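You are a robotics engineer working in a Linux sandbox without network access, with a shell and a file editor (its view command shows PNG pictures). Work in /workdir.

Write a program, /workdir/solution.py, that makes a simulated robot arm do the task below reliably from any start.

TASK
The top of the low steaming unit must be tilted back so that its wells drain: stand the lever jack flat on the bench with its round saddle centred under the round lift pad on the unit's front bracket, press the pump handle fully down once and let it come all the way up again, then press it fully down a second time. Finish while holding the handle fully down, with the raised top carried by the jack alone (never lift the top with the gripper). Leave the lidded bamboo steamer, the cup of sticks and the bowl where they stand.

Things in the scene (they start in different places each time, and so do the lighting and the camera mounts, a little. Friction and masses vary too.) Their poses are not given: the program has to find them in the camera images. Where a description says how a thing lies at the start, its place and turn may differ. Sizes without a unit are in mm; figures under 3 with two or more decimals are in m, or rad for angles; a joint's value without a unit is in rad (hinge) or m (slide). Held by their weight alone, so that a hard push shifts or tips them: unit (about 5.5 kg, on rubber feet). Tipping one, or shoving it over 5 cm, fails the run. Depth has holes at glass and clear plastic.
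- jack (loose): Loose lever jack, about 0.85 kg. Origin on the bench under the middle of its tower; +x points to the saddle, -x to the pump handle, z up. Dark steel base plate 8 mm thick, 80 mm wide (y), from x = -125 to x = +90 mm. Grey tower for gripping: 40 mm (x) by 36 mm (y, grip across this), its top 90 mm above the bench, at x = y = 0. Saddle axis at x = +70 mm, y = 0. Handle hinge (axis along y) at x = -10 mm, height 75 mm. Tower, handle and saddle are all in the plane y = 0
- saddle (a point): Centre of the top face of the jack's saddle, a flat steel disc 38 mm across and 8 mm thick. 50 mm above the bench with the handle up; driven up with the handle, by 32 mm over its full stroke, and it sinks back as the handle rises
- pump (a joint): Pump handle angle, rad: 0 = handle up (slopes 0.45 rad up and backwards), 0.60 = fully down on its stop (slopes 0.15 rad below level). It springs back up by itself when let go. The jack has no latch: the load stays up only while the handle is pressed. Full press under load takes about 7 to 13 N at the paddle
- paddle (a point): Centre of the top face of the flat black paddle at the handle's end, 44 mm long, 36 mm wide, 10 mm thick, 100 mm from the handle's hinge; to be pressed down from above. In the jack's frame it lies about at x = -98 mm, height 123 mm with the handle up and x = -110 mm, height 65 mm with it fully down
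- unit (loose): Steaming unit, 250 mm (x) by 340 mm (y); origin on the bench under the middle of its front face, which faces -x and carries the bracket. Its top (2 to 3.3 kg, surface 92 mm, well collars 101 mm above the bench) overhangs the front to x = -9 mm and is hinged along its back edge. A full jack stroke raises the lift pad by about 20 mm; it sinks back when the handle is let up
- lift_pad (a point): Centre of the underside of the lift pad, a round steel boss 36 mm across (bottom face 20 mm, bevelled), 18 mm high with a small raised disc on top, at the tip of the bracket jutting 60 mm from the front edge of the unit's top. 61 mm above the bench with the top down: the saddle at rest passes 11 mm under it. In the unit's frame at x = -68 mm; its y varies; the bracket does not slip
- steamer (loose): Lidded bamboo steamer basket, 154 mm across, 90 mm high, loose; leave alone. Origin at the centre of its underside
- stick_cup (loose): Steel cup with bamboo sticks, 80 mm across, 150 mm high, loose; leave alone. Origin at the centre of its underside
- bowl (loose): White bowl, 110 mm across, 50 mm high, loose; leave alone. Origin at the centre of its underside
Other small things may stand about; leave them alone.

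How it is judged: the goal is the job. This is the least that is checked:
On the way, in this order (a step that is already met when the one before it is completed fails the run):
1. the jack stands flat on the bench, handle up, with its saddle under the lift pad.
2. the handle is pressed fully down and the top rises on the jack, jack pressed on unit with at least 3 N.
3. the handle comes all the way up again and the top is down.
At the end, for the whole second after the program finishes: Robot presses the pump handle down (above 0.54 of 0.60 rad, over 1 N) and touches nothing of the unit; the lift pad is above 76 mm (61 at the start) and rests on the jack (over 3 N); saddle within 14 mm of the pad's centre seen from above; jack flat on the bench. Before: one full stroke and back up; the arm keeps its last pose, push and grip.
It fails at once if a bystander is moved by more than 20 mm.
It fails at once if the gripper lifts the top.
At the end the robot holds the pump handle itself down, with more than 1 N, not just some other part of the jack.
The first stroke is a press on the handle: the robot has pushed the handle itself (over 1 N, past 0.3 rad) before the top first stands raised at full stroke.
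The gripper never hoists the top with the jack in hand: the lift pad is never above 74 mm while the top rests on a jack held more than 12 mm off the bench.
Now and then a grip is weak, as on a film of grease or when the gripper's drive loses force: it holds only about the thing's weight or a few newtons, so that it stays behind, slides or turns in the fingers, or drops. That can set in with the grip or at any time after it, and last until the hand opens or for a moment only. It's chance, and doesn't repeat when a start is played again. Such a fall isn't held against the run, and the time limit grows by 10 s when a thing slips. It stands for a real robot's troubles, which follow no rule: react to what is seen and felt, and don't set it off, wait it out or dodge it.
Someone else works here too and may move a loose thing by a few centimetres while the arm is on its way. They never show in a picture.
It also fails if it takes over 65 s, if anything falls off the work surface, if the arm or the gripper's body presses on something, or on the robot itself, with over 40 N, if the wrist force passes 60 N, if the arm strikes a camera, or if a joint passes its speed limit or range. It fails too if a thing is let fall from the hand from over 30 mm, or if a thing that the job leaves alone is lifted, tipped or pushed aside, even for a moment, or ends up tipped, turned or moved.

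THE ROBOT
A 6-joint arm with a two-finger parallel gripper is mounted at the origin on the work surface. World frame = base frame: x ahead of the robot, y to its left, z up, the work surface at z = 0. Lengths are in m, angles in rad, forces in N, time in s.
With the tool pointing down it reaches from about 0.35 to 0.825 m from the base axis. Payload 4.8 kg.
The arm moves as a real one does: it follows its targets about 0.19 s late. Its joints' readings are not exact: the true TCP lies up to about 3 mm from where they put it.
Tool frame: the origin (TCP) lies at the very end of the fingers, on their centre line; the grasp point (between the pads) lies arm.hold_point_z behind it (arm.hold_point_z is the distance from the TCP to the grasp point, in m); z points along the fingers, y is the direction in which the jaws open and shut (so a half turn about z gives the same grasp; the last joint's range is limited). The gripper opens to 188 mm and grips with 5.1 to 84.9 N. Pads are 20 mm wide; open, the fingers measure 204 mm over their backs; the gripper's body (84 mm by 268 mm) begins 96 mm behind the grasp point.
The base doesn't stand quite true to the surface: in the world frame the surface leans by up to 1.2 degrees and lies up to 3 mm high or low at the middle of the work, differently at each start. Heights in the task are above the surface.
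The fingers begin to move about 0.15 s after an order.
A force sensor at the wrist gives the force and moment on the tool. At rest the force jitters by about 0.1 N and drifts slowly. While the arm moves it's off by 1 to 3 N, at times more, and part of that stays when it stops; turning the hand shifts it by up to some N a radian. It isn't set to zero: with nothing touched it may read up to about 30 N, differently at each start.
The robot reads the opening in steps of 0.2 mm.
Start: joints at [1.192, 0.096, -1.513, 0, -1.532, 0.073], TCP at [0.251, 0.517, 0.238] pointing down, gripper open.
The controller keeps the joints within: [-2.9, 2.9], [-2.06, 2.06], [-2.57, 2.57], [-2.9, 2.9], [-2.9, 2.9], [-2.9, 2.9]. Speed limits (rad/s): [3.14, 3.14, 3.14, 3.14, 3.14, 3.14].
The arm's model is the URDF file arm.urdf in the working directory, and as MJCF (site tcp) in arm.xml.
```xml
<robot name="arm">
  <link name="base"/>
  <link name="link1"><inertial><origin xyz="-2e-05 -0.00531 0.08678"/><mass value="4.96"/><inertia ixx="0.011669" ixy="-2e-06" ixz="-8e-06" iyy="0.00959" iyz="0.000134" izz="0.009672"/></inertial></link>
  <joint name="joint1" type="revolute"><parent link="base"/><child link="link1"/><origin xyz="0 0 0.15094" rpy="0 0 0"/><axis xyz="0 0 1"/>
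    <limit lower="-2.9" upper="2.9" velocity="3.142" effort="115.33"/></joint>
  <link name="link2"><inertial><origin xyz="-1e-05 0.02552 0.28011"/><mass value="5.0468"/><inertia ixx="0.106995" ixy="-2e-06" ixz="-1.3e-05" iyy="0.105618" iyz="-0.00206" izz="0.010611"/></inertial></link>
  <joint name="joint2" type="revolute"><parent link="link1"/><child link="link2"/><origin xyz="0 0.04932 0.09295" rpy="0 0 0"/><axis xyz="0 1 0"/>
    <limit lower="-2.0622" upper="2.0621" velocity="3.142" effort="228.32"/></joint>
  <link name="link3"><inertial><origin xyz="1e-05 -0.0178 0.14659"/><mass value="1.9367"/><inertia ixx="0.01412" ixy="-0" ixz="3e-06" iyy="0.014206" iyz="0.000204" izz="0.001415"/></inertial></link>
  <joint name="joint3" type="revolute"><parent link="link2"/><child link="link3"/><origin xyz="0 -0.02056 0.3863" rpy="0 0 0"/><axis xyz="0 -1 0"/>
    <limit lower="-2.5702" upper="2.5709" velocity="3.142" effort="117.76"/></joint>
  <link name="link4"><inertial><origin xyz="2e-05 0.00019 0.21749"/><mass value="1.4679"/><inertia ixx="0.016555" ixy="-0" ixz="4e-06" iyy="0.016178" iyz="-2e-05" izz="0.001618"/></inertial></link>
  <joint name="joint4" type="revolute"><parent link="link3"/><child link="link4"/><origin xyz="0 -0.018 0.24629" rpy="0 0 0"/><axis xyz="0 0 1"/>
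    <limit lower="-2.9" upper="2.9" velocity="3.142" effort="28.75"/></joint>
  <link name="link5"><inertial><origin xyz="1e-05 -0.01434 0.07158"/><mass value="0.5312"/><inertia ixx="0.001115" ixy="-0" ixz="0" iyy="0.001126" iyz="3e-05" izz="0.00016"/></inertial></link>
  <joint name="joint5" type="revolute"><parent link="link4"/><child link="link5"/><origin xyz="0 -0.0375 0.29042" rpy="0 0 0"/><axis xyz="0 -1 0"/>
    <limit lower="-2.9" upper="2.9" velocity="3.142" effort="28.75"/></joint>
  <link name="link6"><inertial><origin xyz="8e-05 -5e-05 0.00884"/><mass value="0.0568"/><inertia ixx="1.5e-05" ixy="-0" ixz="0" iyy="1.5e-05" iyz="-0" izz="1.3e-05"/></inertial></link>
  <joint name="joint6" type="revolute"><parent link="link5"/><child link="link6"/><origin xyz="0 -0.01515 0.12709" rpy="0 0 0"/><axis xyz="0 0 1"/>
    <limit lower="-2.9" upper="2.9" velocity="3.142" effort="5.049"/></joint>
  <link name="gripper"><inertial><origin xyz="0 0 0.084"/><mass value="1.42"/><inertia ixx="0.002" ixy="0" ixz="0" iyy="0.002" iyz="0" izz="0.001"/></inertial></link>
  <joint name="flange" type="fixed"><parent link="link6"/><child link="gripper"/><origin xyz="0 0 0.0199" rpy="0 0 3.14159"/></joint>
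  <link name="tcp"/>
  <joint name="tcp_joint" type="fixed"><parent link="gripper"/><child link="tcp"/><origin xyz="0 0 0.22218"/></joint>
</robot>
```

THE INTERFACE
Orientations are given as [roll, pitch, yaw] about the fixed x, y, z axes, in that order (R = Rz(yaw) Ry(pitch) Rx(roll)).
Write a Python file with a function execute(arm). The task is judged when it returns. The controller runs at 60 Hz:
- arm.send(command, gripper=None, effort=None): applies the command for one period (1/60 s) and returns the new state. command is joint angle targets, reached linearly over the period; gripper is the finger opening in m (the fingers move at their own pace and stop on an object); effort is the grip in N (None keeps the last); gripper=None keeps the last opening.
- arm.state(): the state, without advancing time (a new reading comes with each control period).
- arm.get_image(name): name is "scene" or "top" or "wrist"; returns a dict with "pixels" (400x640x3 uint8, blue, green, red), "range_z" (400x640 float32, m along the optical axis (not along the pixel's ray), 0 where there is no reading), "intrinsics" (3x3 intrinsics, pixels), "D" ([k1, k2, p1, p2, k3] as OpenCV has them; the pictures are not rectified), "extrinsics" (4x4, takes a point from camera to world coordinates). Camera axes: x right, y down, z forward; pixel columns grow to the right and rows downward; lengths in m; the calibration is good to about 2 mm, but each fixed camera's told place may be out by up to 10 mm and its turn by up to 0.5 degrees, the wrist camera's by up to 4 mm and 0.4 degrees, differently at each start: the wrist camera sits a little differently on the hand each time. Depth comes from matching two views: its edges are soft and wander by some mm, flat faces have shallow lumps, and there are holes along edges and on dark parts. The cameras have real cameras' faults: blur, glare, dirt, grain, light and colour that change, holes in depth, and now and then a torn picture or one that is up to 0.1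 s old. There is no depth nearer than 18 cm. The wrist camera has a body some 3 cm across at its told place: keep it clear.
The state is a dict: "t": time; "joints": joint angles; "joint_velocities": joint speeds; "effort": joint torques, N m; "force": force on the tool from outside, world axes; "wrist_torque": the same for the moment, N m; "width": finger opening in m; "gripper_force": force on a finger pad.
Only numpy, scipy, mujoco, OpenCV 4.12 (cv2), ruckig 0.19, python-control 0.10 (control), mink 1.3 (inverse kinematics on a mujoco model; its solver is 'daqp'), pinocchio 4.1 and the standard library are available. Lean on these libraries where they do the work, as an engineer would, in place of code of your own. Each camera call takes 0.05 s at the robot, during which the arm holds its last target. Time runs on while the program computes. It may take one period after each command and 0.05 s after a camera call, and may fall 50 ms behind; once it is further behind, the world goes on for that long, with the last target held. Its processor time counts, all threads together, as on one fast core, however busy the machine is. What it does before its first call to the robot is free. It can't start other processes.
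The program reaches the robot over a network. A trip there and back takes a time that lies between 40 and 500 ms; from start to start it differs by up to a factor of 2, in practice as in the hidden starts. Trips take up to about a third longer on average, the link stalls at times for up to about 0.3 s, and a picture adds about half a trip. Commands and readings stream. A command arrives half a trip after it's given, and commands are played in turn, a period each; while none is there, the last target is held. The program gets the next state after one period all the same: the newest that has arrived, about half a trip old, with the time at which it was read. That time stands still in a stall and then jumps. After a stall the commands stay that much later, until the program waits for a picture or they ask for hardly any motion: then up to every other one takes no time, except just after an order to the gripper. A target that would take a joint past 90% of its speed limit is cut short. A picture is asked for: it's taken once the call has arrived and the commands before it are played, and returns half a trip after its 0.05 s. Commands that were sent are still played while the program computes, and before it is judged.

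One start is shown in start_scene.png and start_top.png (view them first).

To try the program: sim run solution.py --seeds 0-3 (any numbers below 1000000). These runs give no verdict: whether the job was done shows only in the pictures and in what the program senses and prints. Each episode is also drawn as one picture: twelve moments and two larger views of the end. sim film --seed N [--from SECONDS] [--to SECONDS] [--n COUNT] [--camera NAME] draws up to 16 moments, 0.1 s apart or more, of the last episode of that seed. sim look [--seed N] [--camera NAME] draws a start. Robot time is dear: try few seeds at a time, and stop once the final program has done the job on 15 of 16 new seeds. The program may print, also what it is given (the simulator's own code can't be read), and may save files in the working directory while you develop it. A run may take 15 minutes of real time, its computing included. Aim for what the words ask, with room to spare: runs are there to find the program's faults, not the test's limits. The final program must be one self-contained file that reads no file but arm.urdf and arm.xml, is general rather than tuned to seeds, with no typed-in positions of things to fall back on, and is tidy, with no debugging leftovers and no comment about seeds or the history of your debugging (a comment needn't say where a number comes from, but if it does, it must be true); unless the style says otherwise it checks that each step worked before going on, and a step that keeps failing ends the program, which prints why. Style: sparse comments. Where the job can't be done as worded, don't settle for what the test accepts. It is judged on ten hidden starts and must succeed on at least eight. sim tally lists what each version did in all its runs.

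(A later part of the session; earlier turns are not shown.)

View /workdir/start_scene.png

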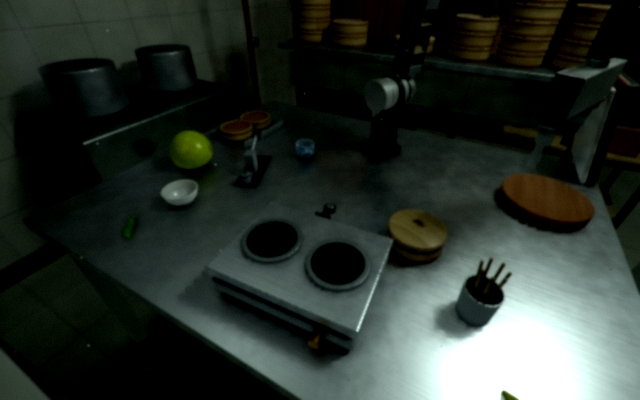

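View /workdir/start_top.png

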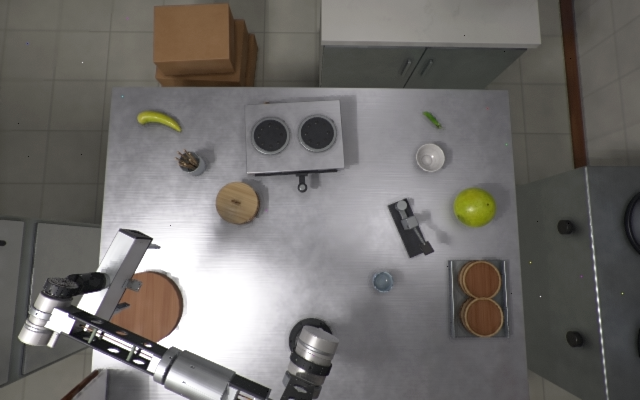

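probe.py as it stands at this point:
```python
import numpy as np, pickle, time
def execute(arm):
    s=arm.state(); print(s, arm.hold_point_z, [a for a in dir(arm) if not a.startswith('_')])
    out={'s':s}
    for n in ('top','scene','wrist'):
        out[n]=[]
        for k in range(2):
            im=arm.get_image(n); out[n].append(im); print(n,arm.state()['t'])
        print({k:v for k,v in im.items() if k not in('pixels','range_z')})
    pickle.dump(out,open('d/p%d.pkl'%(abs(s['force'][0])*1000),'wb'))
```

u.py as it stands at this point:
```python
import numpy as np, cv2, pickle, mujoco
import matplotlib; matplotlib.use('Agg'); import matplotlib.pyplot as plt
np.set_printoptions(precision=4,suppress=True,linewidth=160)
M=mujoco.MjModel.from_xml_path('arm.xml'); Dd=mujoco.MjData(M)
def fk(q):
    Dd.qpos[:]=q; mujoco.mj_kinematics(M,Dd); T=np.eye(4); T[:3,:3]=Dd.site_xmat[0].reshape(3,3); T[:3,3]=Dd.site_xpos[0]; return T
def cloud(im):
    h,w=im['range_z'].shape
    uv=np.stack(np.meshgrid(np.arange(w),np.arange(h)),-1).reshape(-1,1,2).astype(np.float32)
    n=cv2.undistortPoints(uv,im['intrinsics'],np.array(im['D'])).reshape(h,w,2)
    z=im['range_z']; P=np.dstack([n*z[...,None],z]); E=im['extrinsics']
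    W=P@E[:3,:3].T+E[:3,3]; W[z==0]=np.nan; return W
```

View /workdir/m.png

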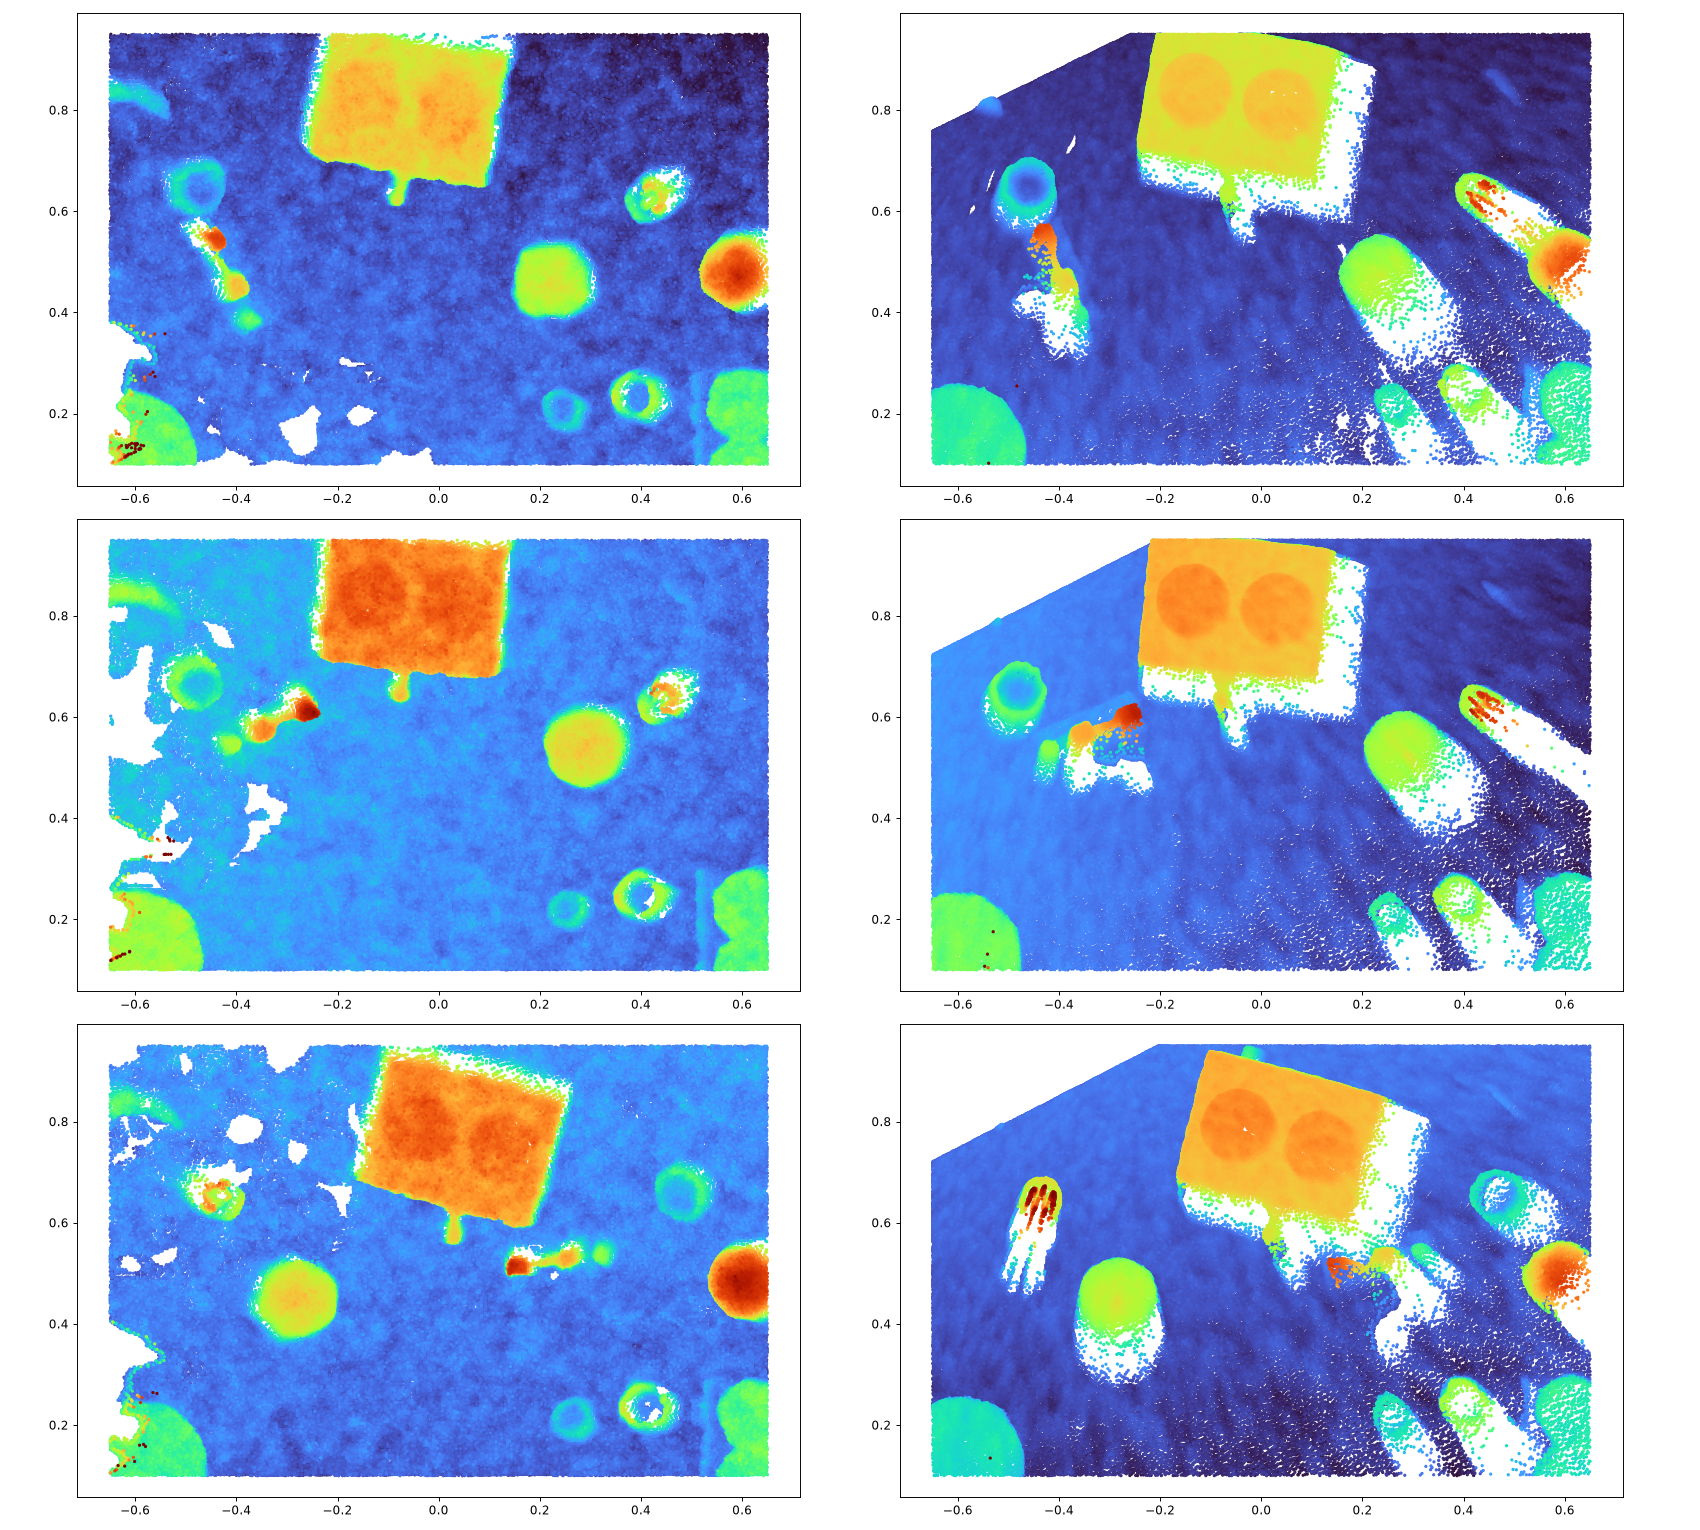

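```bash
cd /workdir; cat > probe.py <<'E'
import numpy as np, pickle, mujoco, mink, ruckig
from scipy.spatial.transform import Rotation as Ro
def execute(arm):
    M=mujoco.MjModel.from_xml_path('arm.xml'); C=mink.Configuration(M)
    task=mink.FrameTask('tcp','site',1.0,1.0)
    s=arm.state(); C.update(s['joints']); log=[]; ims=[]
    T=C.get_transform_frame_to_world('tcp','site').as_matrix()
    cur=[*T[:3,3],np.arctan2(T[1,0],T[0,0])]
    def send(p,g=None):
        R=Ro.from_euler('xyz',[np.pi,0,p[3]]).as_matrix()
        task.set_target(mink.SE3.from_rotation_and_translation(mink.SO3.from_matrix(R),np.array(p[:3])))
        for _ in range(2): C.integrate_inplace(mink.solve_ik(C,[task],1.0,'daqp',1e-9,limits=[]),1.0)
        s=arm.send(C.q.copy(),g); log.append((C.q.copy(),s))
    def go(p,g=None):
        o=ruckig.Ruckig(4,1/60); i=ruckig.InputParameter(4); out=ruckig.OutputParameter(4)
        i.current_position=list(cur); i.target_position=list(p); i.max_velocity=[.45,.45,.35,1.8]; i.max_acceleration=[1.2,1.2,1.2,5]; i.max_jerk=[8,8,8,30]
        i.synchronization=ruckig.Synchronization.Phase
        while True:
            r=o.update(i,out); send(out.new_position,g); out.pass_to_input(i)
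            if r!=ruckig.Result.Working: break
        cur[:]=p
        for _ in range(30): send(p)
        ims.append((arm.get_image('wrist'),arm.state()))
    A=abs(s['joints'][0]-1.1955)<.001
    jack,pad,n=((.45,.40,3.55),(.625,.082),'1') if A else ((.53,-.25,-1.42),(.575,-.03),'3')
    go([pad[0]-.07,pad[1],.22,0],.1); go([pad[0]-.07,pad[1],.15,0]); go([pad[0]-.14,pad[1],.15,0]); go([pad[0]-.12,pad[1],.08,0]);go([pad[0]-.12,pad[1],.22,0],0)
    go([jack[0],jack[1],.22,jack[2]],.1); go([jack[0],jack[1],.16,jack[2]]); go([jack[0],jack[1],.11,jack[2]])
    pickle.dump((log,ims),open(f'd/w{n}.pkl','wb'))
E
sim run probe.py --seeds 1; sim run probe.py --seeds 3; python -c "
from u import *
for n in '13':
  log,ims=pickle.load(open(f'd/w{n}.pkl','rb'))
  f,a=plt.subplots(4,4,figsize=(24,15)); a=a.ravel()
  for i,(im,s) in enumerate(ims):
    a[2*i].imshow(im['pixels'][...,::-1]); a[2*i+1].imshow(cloud(im)[...,2],vmin=-.02,vmax=.15,cmap='turbo')
  plt.tight_layout(); plt.savefig(f'm{n}.png',dpi=82)
  f,a=plt.subplots(4,1,figsize=(16,12)); t=[s['t'] for q,s in log]
  a[0].plot(t,[(fk(s['joints'])[:3,3]-fk(q)[:3,3])*1e3 for q,s in log]);a[0].set_ylim(-10,10);a[0].grid()
  a[1].plot(t,[s['force'] for q,s in log]);a[2].plot(t,[s['width'] for q,s in log]);a[3].plot(t,[s['wrist_torque'] for q,s in log])
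  plt.tight_layout(); plt.savefig(f'l{n}.png',dpi=82)
"
```

View /workdir/m1.png

View /workdir/m3.png

View /workdir/l3.png

```text
seed 1: ran (14.46 s)
  peaks (forces smoothed over 0.04 s; joint_speed as a share of its limit): {'wrist_N': 3.49, 'joint_speed': 0.49}
seed 1 drawn, picture: /workdir/pics/film_4_1.png
1 run
seed 3: ran (13.59 s)
  peaks (forces smoothed over 0.04 s; joint_speed as a share of its limit): {'wrist_N': 3.9, 'joint_speed': 0.43}; upsets: ['jack was moved 25 mm at 2.9 s']
seed 3 drawn, picture: /workdir/pics/film_5_3.png
1 run
```

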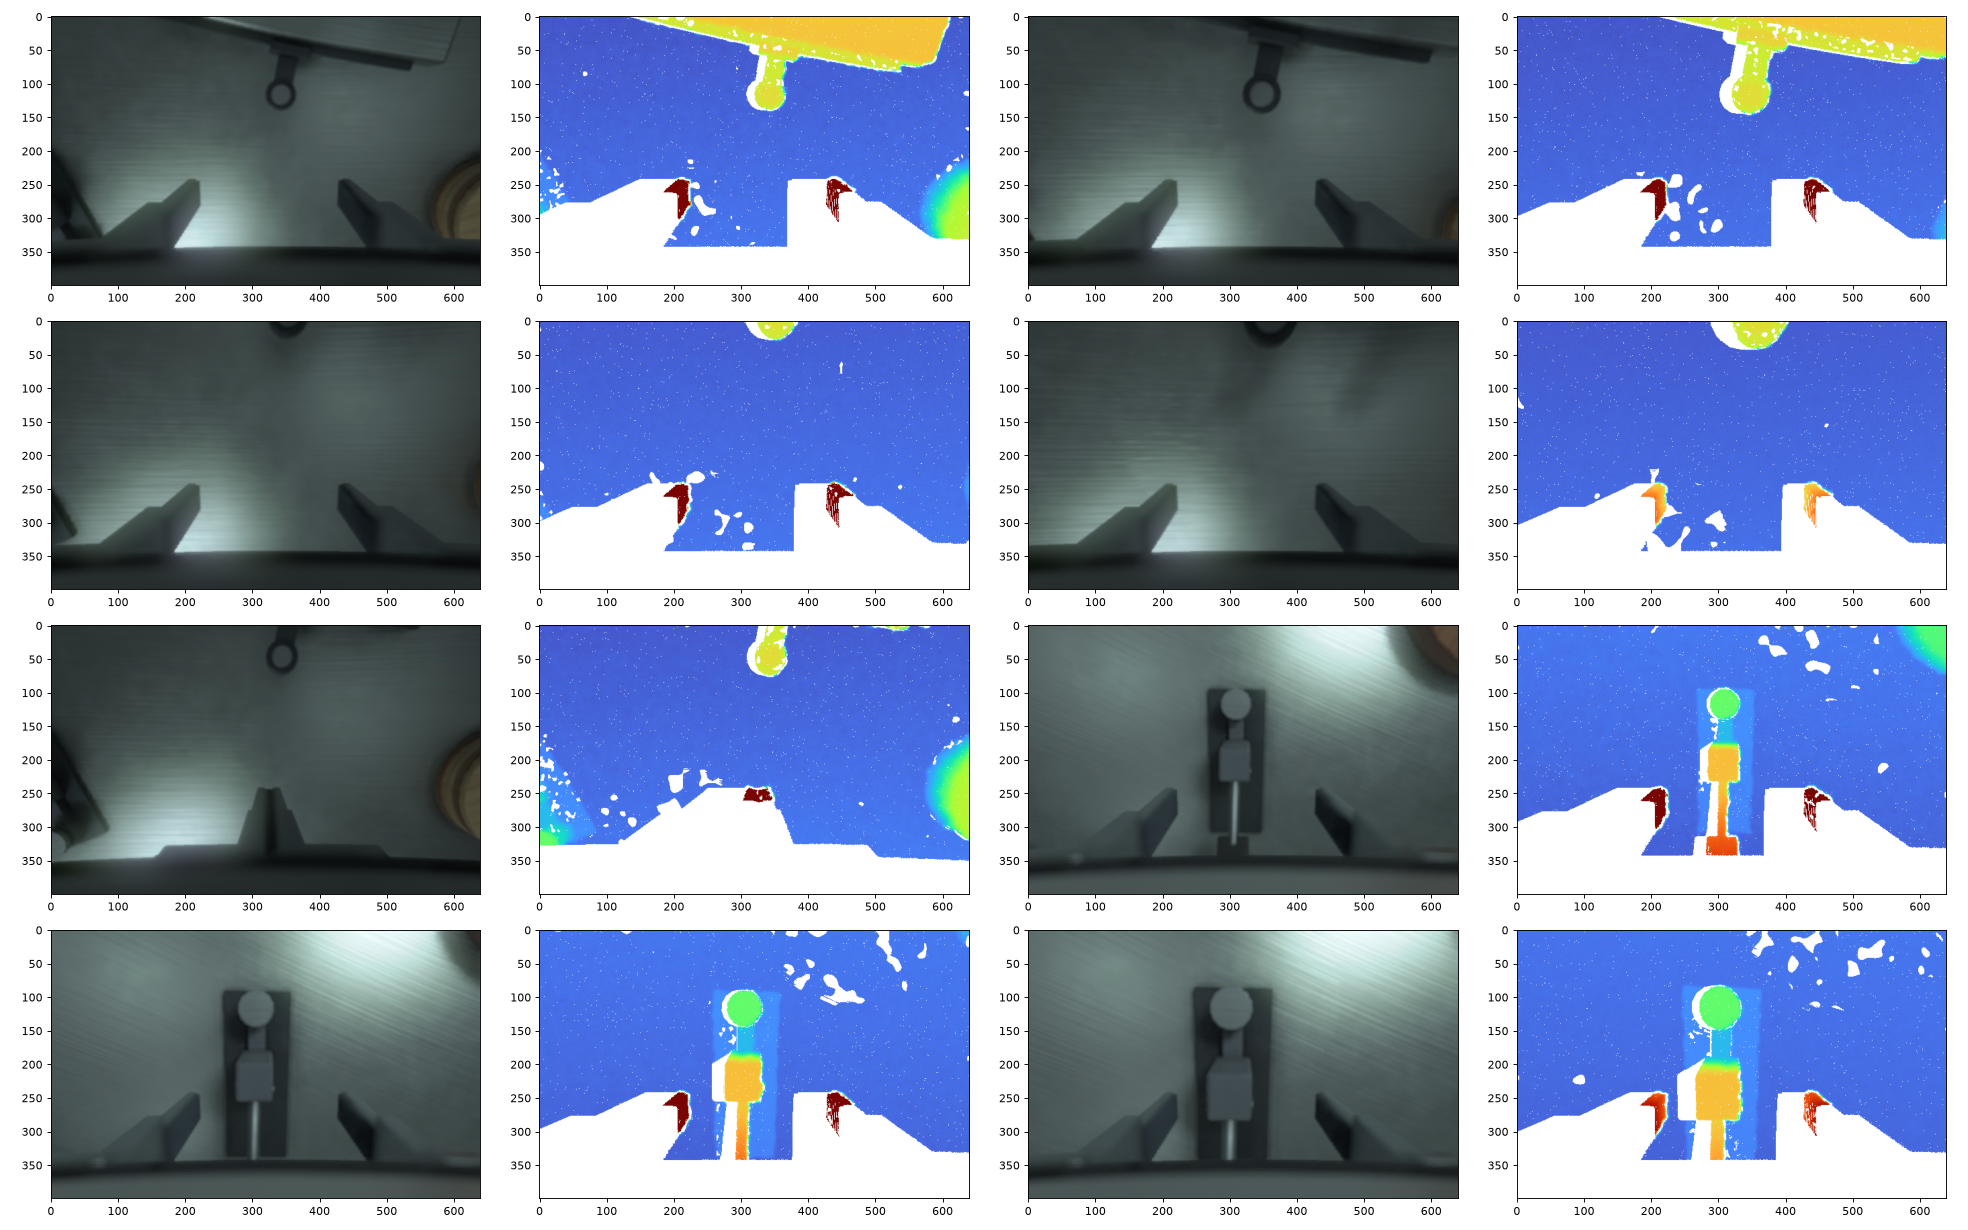

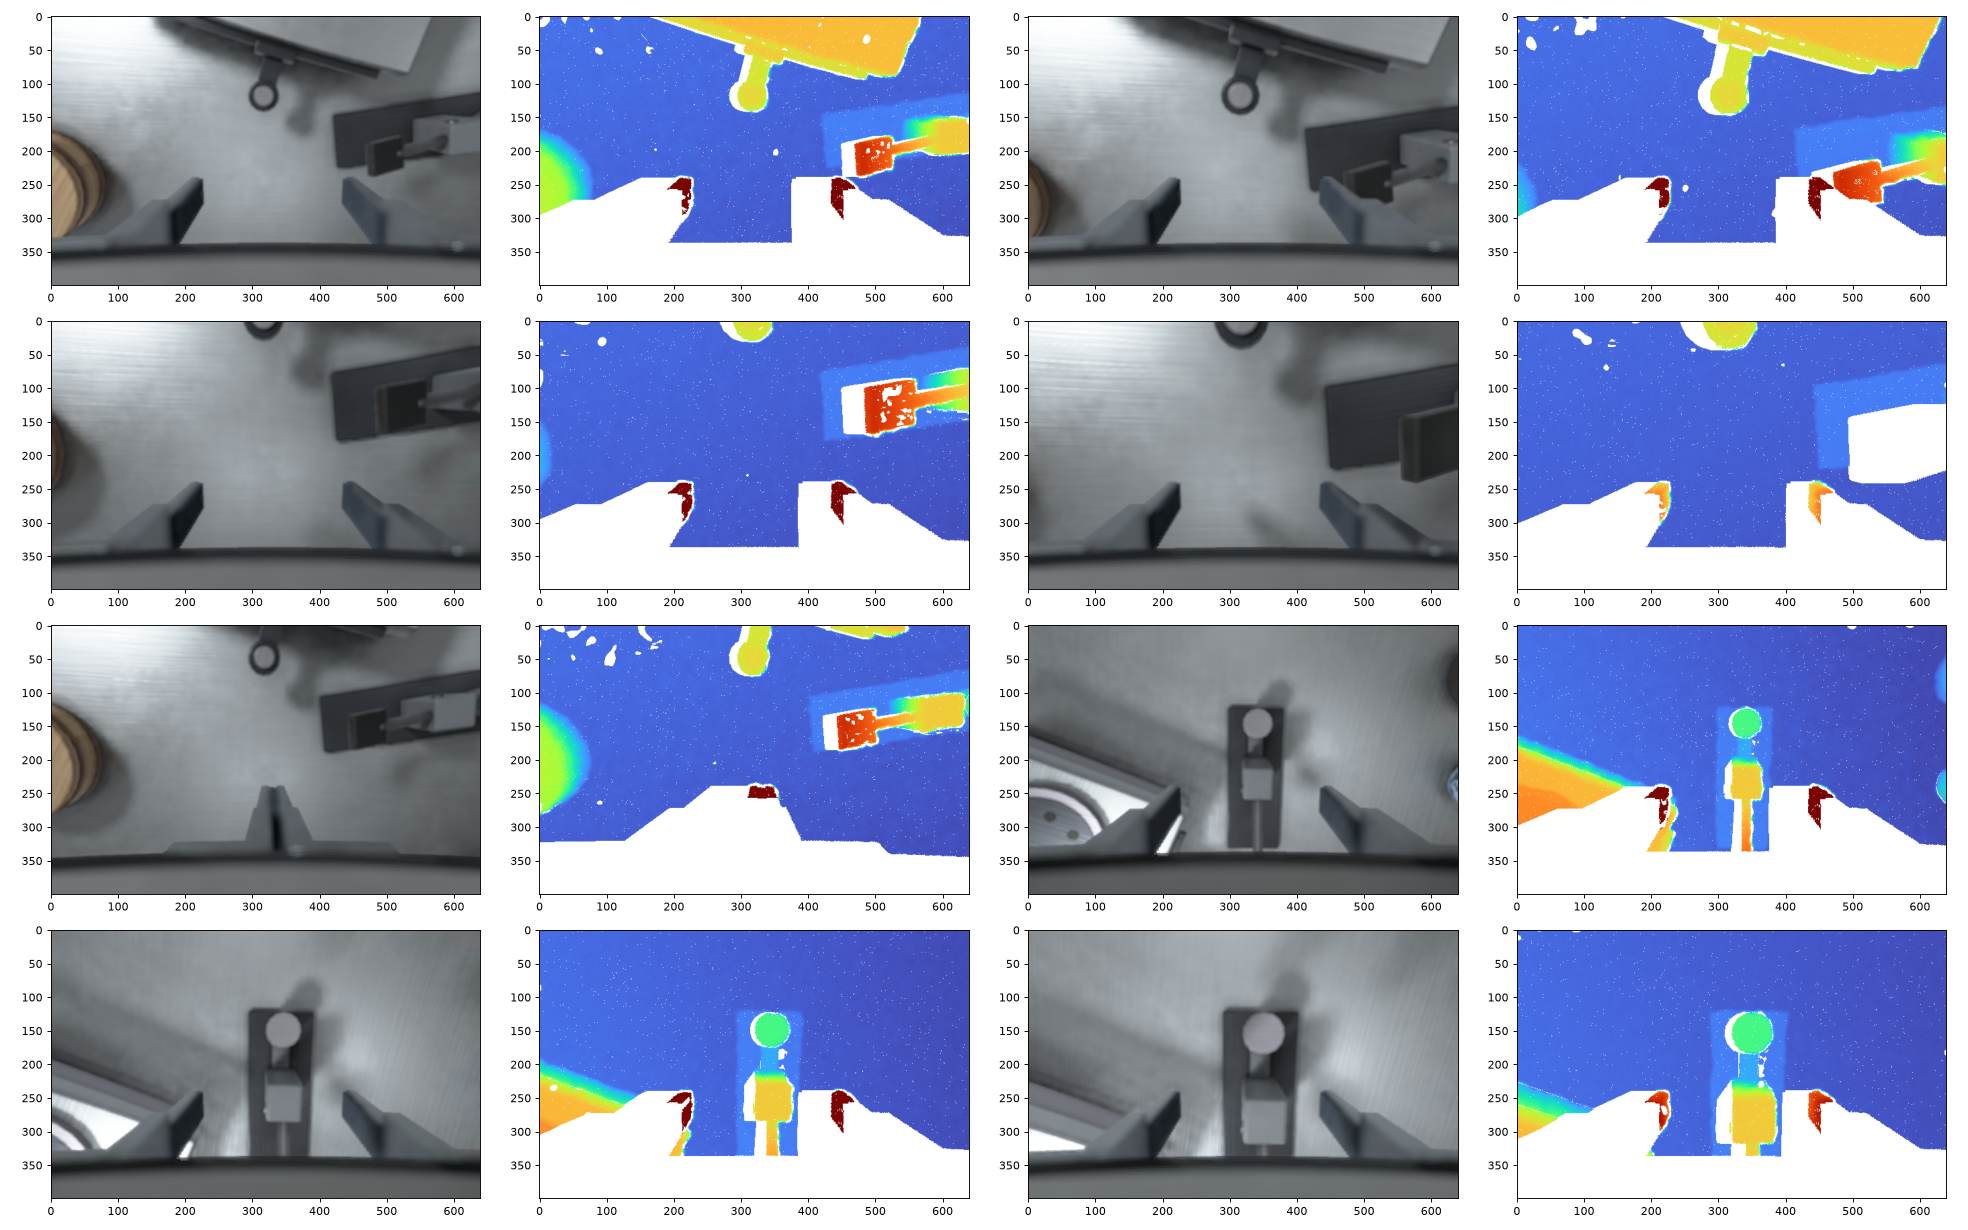

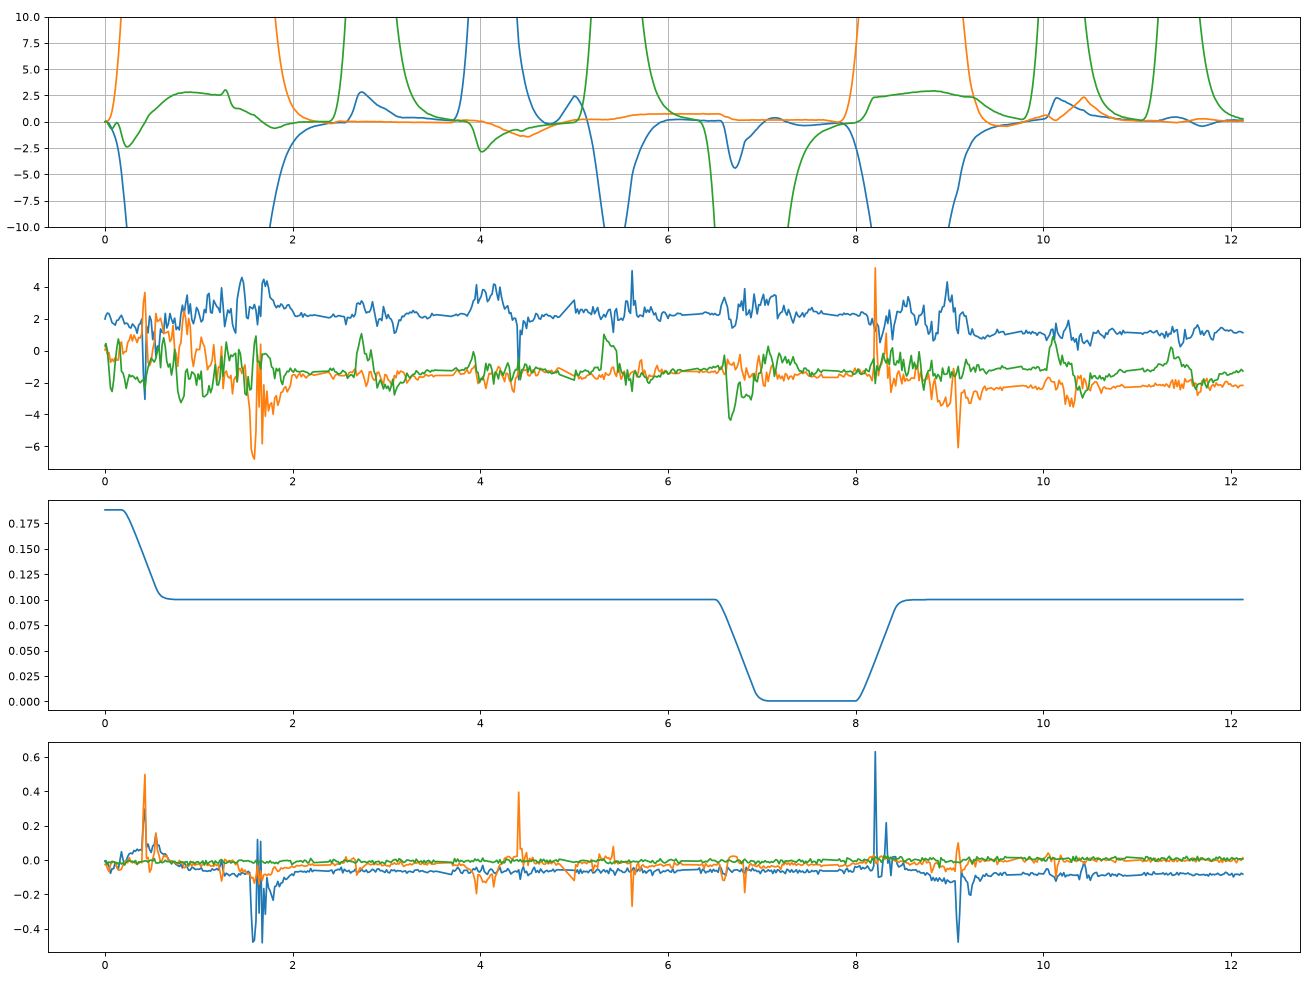

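```bash
cd /workdir; python -c "
from u import *
f,a=plt.subplots(4,3,figsize=(24,20))
def lev(P):
    Q=P[abs(P[:,2])<.02][::20]
    for t in (.01,.004,.002):
        A=np.c_[Q[:,:2],np.ones(len(Q))]; c=np.linalg.lstsq(A,Q[:,2],rcond=None)[0]; Q=Q[abs(A@c-Q[:,2])<t]
    return c
for r,n in enumerate('13'):
  log,ims=pickle.load(open(f'd/w{n}.pkl','rb'))
  for i,(im,s) in enumerate(ims):
    P=cloud(im).reshape(-1,3);P=P[np.isfinite(P[:,0])];c=lev(P);T=fk(s['joints']);print(n,i,c,np.r_[T[:2,3],1]@c)
    P[:,2]-=P[:,:2]@c[:2]+c[2]
    y=np.arctan2(T[1,0],T[0,0]);R=np.array([[np.cos(y),-np.sin(y)],[np.sin(y),np.cos(y)]]);P[:,:2]=(P[:,:2]-T[:2,3])@R
    P=P[(abs(P[:,0])<.16)&(abs(P[:,1])<.06)&(P[:,2]<.14)]*1e3;P=P[np.argsort(P[:,2])]
    if i in(1,5,7):
      k={1:0,5:1,7:2}[i]
      a[2*r,k].scatter(P[:,0],P[:,1],c=P[:,2],s=3,cmap='turbo',vmin=0,vmax=135);a[2*r,k].set_aspect(1)
      a[2*r+1,k].scatter(P[:,0],P[:,2],c=P[:,1],s=2,cmap='turbo');a[2*r+1,k].set_aspect(1);a[2*r+1,k].grid()
plt.tight_layout(); plt.savefig('m.png',dpi=82)
log,ims=pickle.load(open('d/w3.pkl','rb'))
cv2.imwrite('m1.png',np.hstack([cv2.resize(ims[2][0]['pixels'][20:220,400:640],None,fx=3,fy=3),cv2.resize(ims[7][0]['pixels'][130:330,230:470],None,fx=3,fy=3)])*2)
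"
```

View /workdir/m.png

View /workdir/pics/film_5_3.png

```text
1 0 [-0.0226 -0.0022  0.0134] 0.0007351150533207
1 1 [-0.0227 -0.0023  0.0132] 0.0003766887298456926
1 2 [-0.0228 -0.0024  0.0128] 0.0015926889174216821
1 3 [-0.0227 -0.0023  0.0126] 0.0009042810536482922
1 4 [-0.0229 -0.0022  0.0133] 0.0015740744800158274
1 5 [-0.0174 -0.005   0.0121] 0.0022009526514634413
1 6 [-0.0172 -0.0048  0.0116] 0.001914205951176834
1 7 [-0.0172 -0.0049  0.0114] 0.001692273402733993
3 0 [ 0.0133  0.0065 -0.0071] -0.0005481454089746561
3 1 [ 0.0133  0.0063 -0.0072] -0.0006386214578245871
3 2 [ 0.0133  0.0066 -0.0076] -0.0019742773096859565
3 3 [ 0.0135  0.0063 -0.0077] -0.0017425789394864138
3 4 [ 0.0135  0.0067 -0.0075] -0.0015327377716519552
3 5 [ 0.0172  0.0092 -0.0081] -0.0012973898212408023
3 6 [ 0.0172  0.0088 -0.0084] -0.0014303073925927357
3 7 [ 0.0171  0.0091 -0.0083] -0.001493110669310892
```

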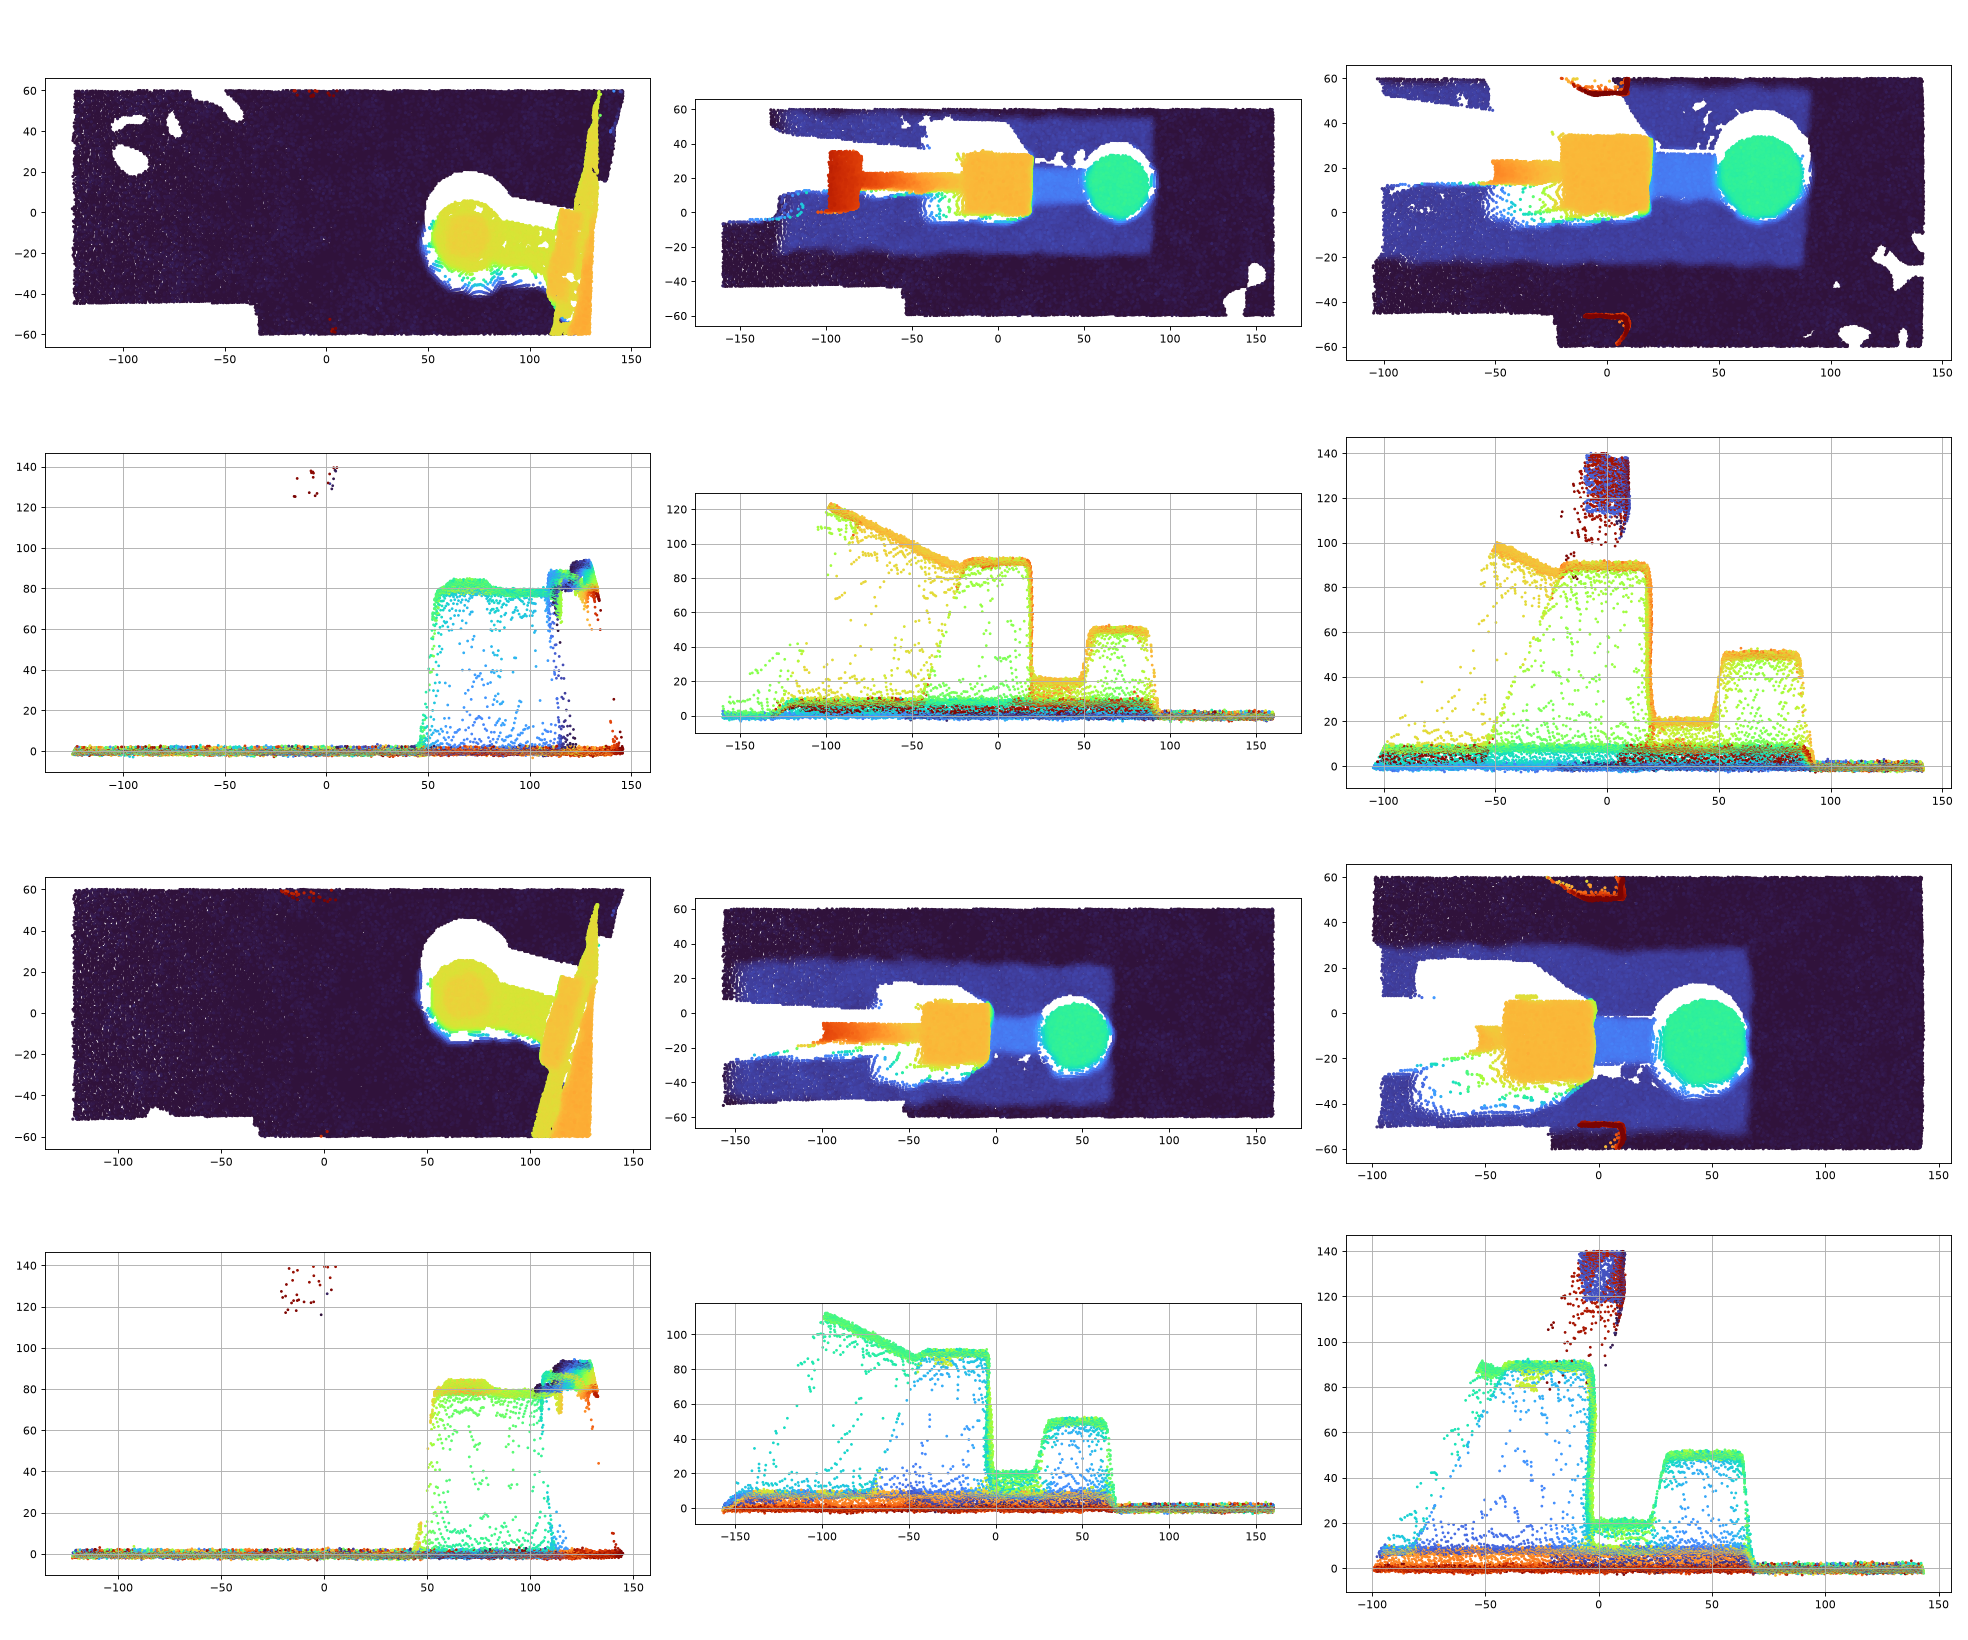

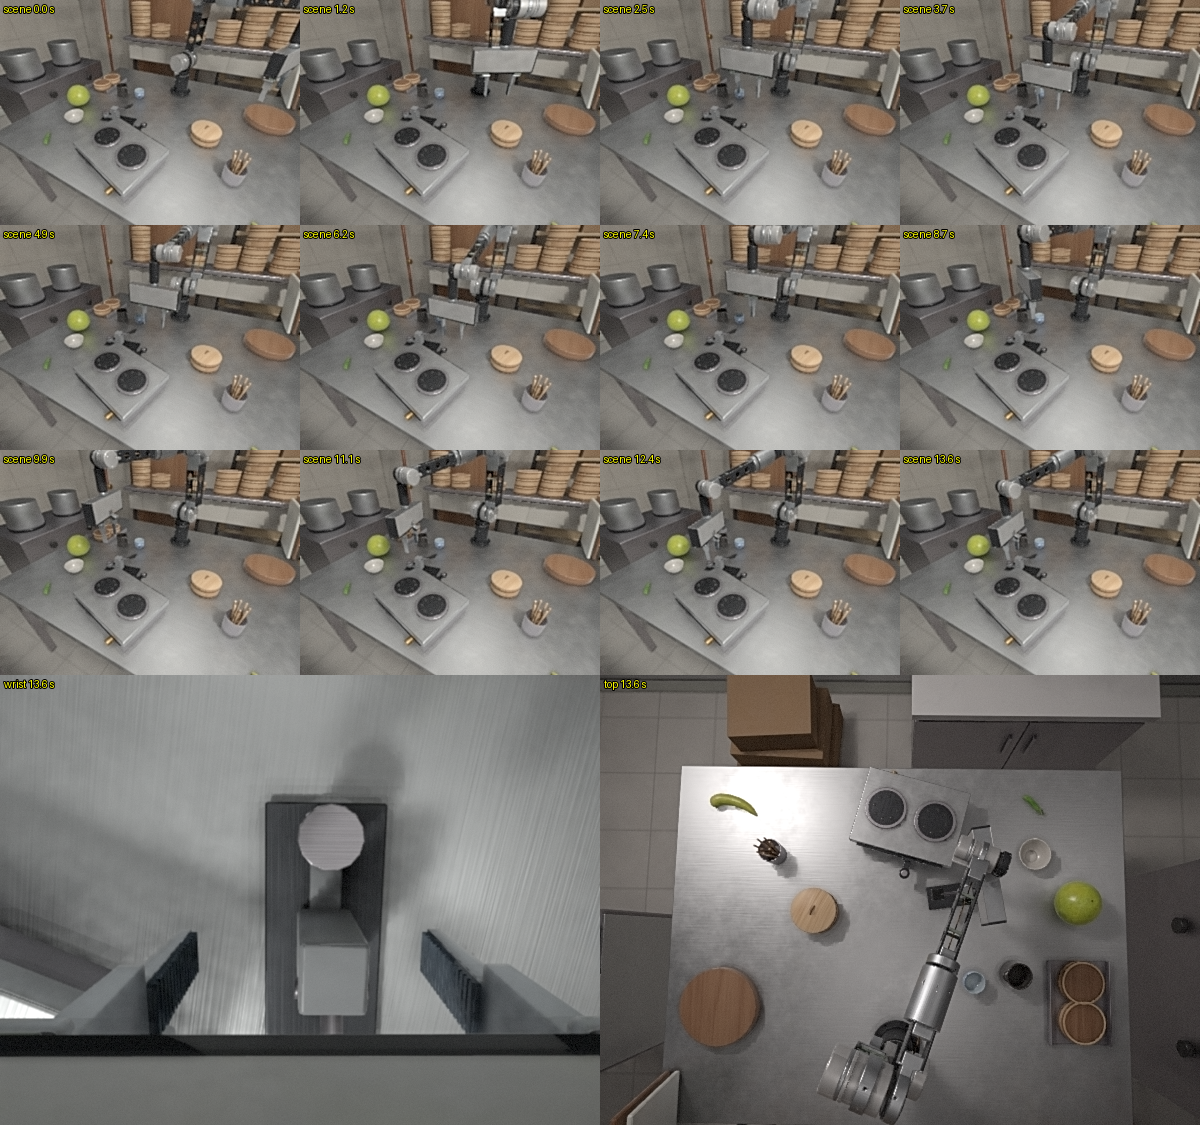

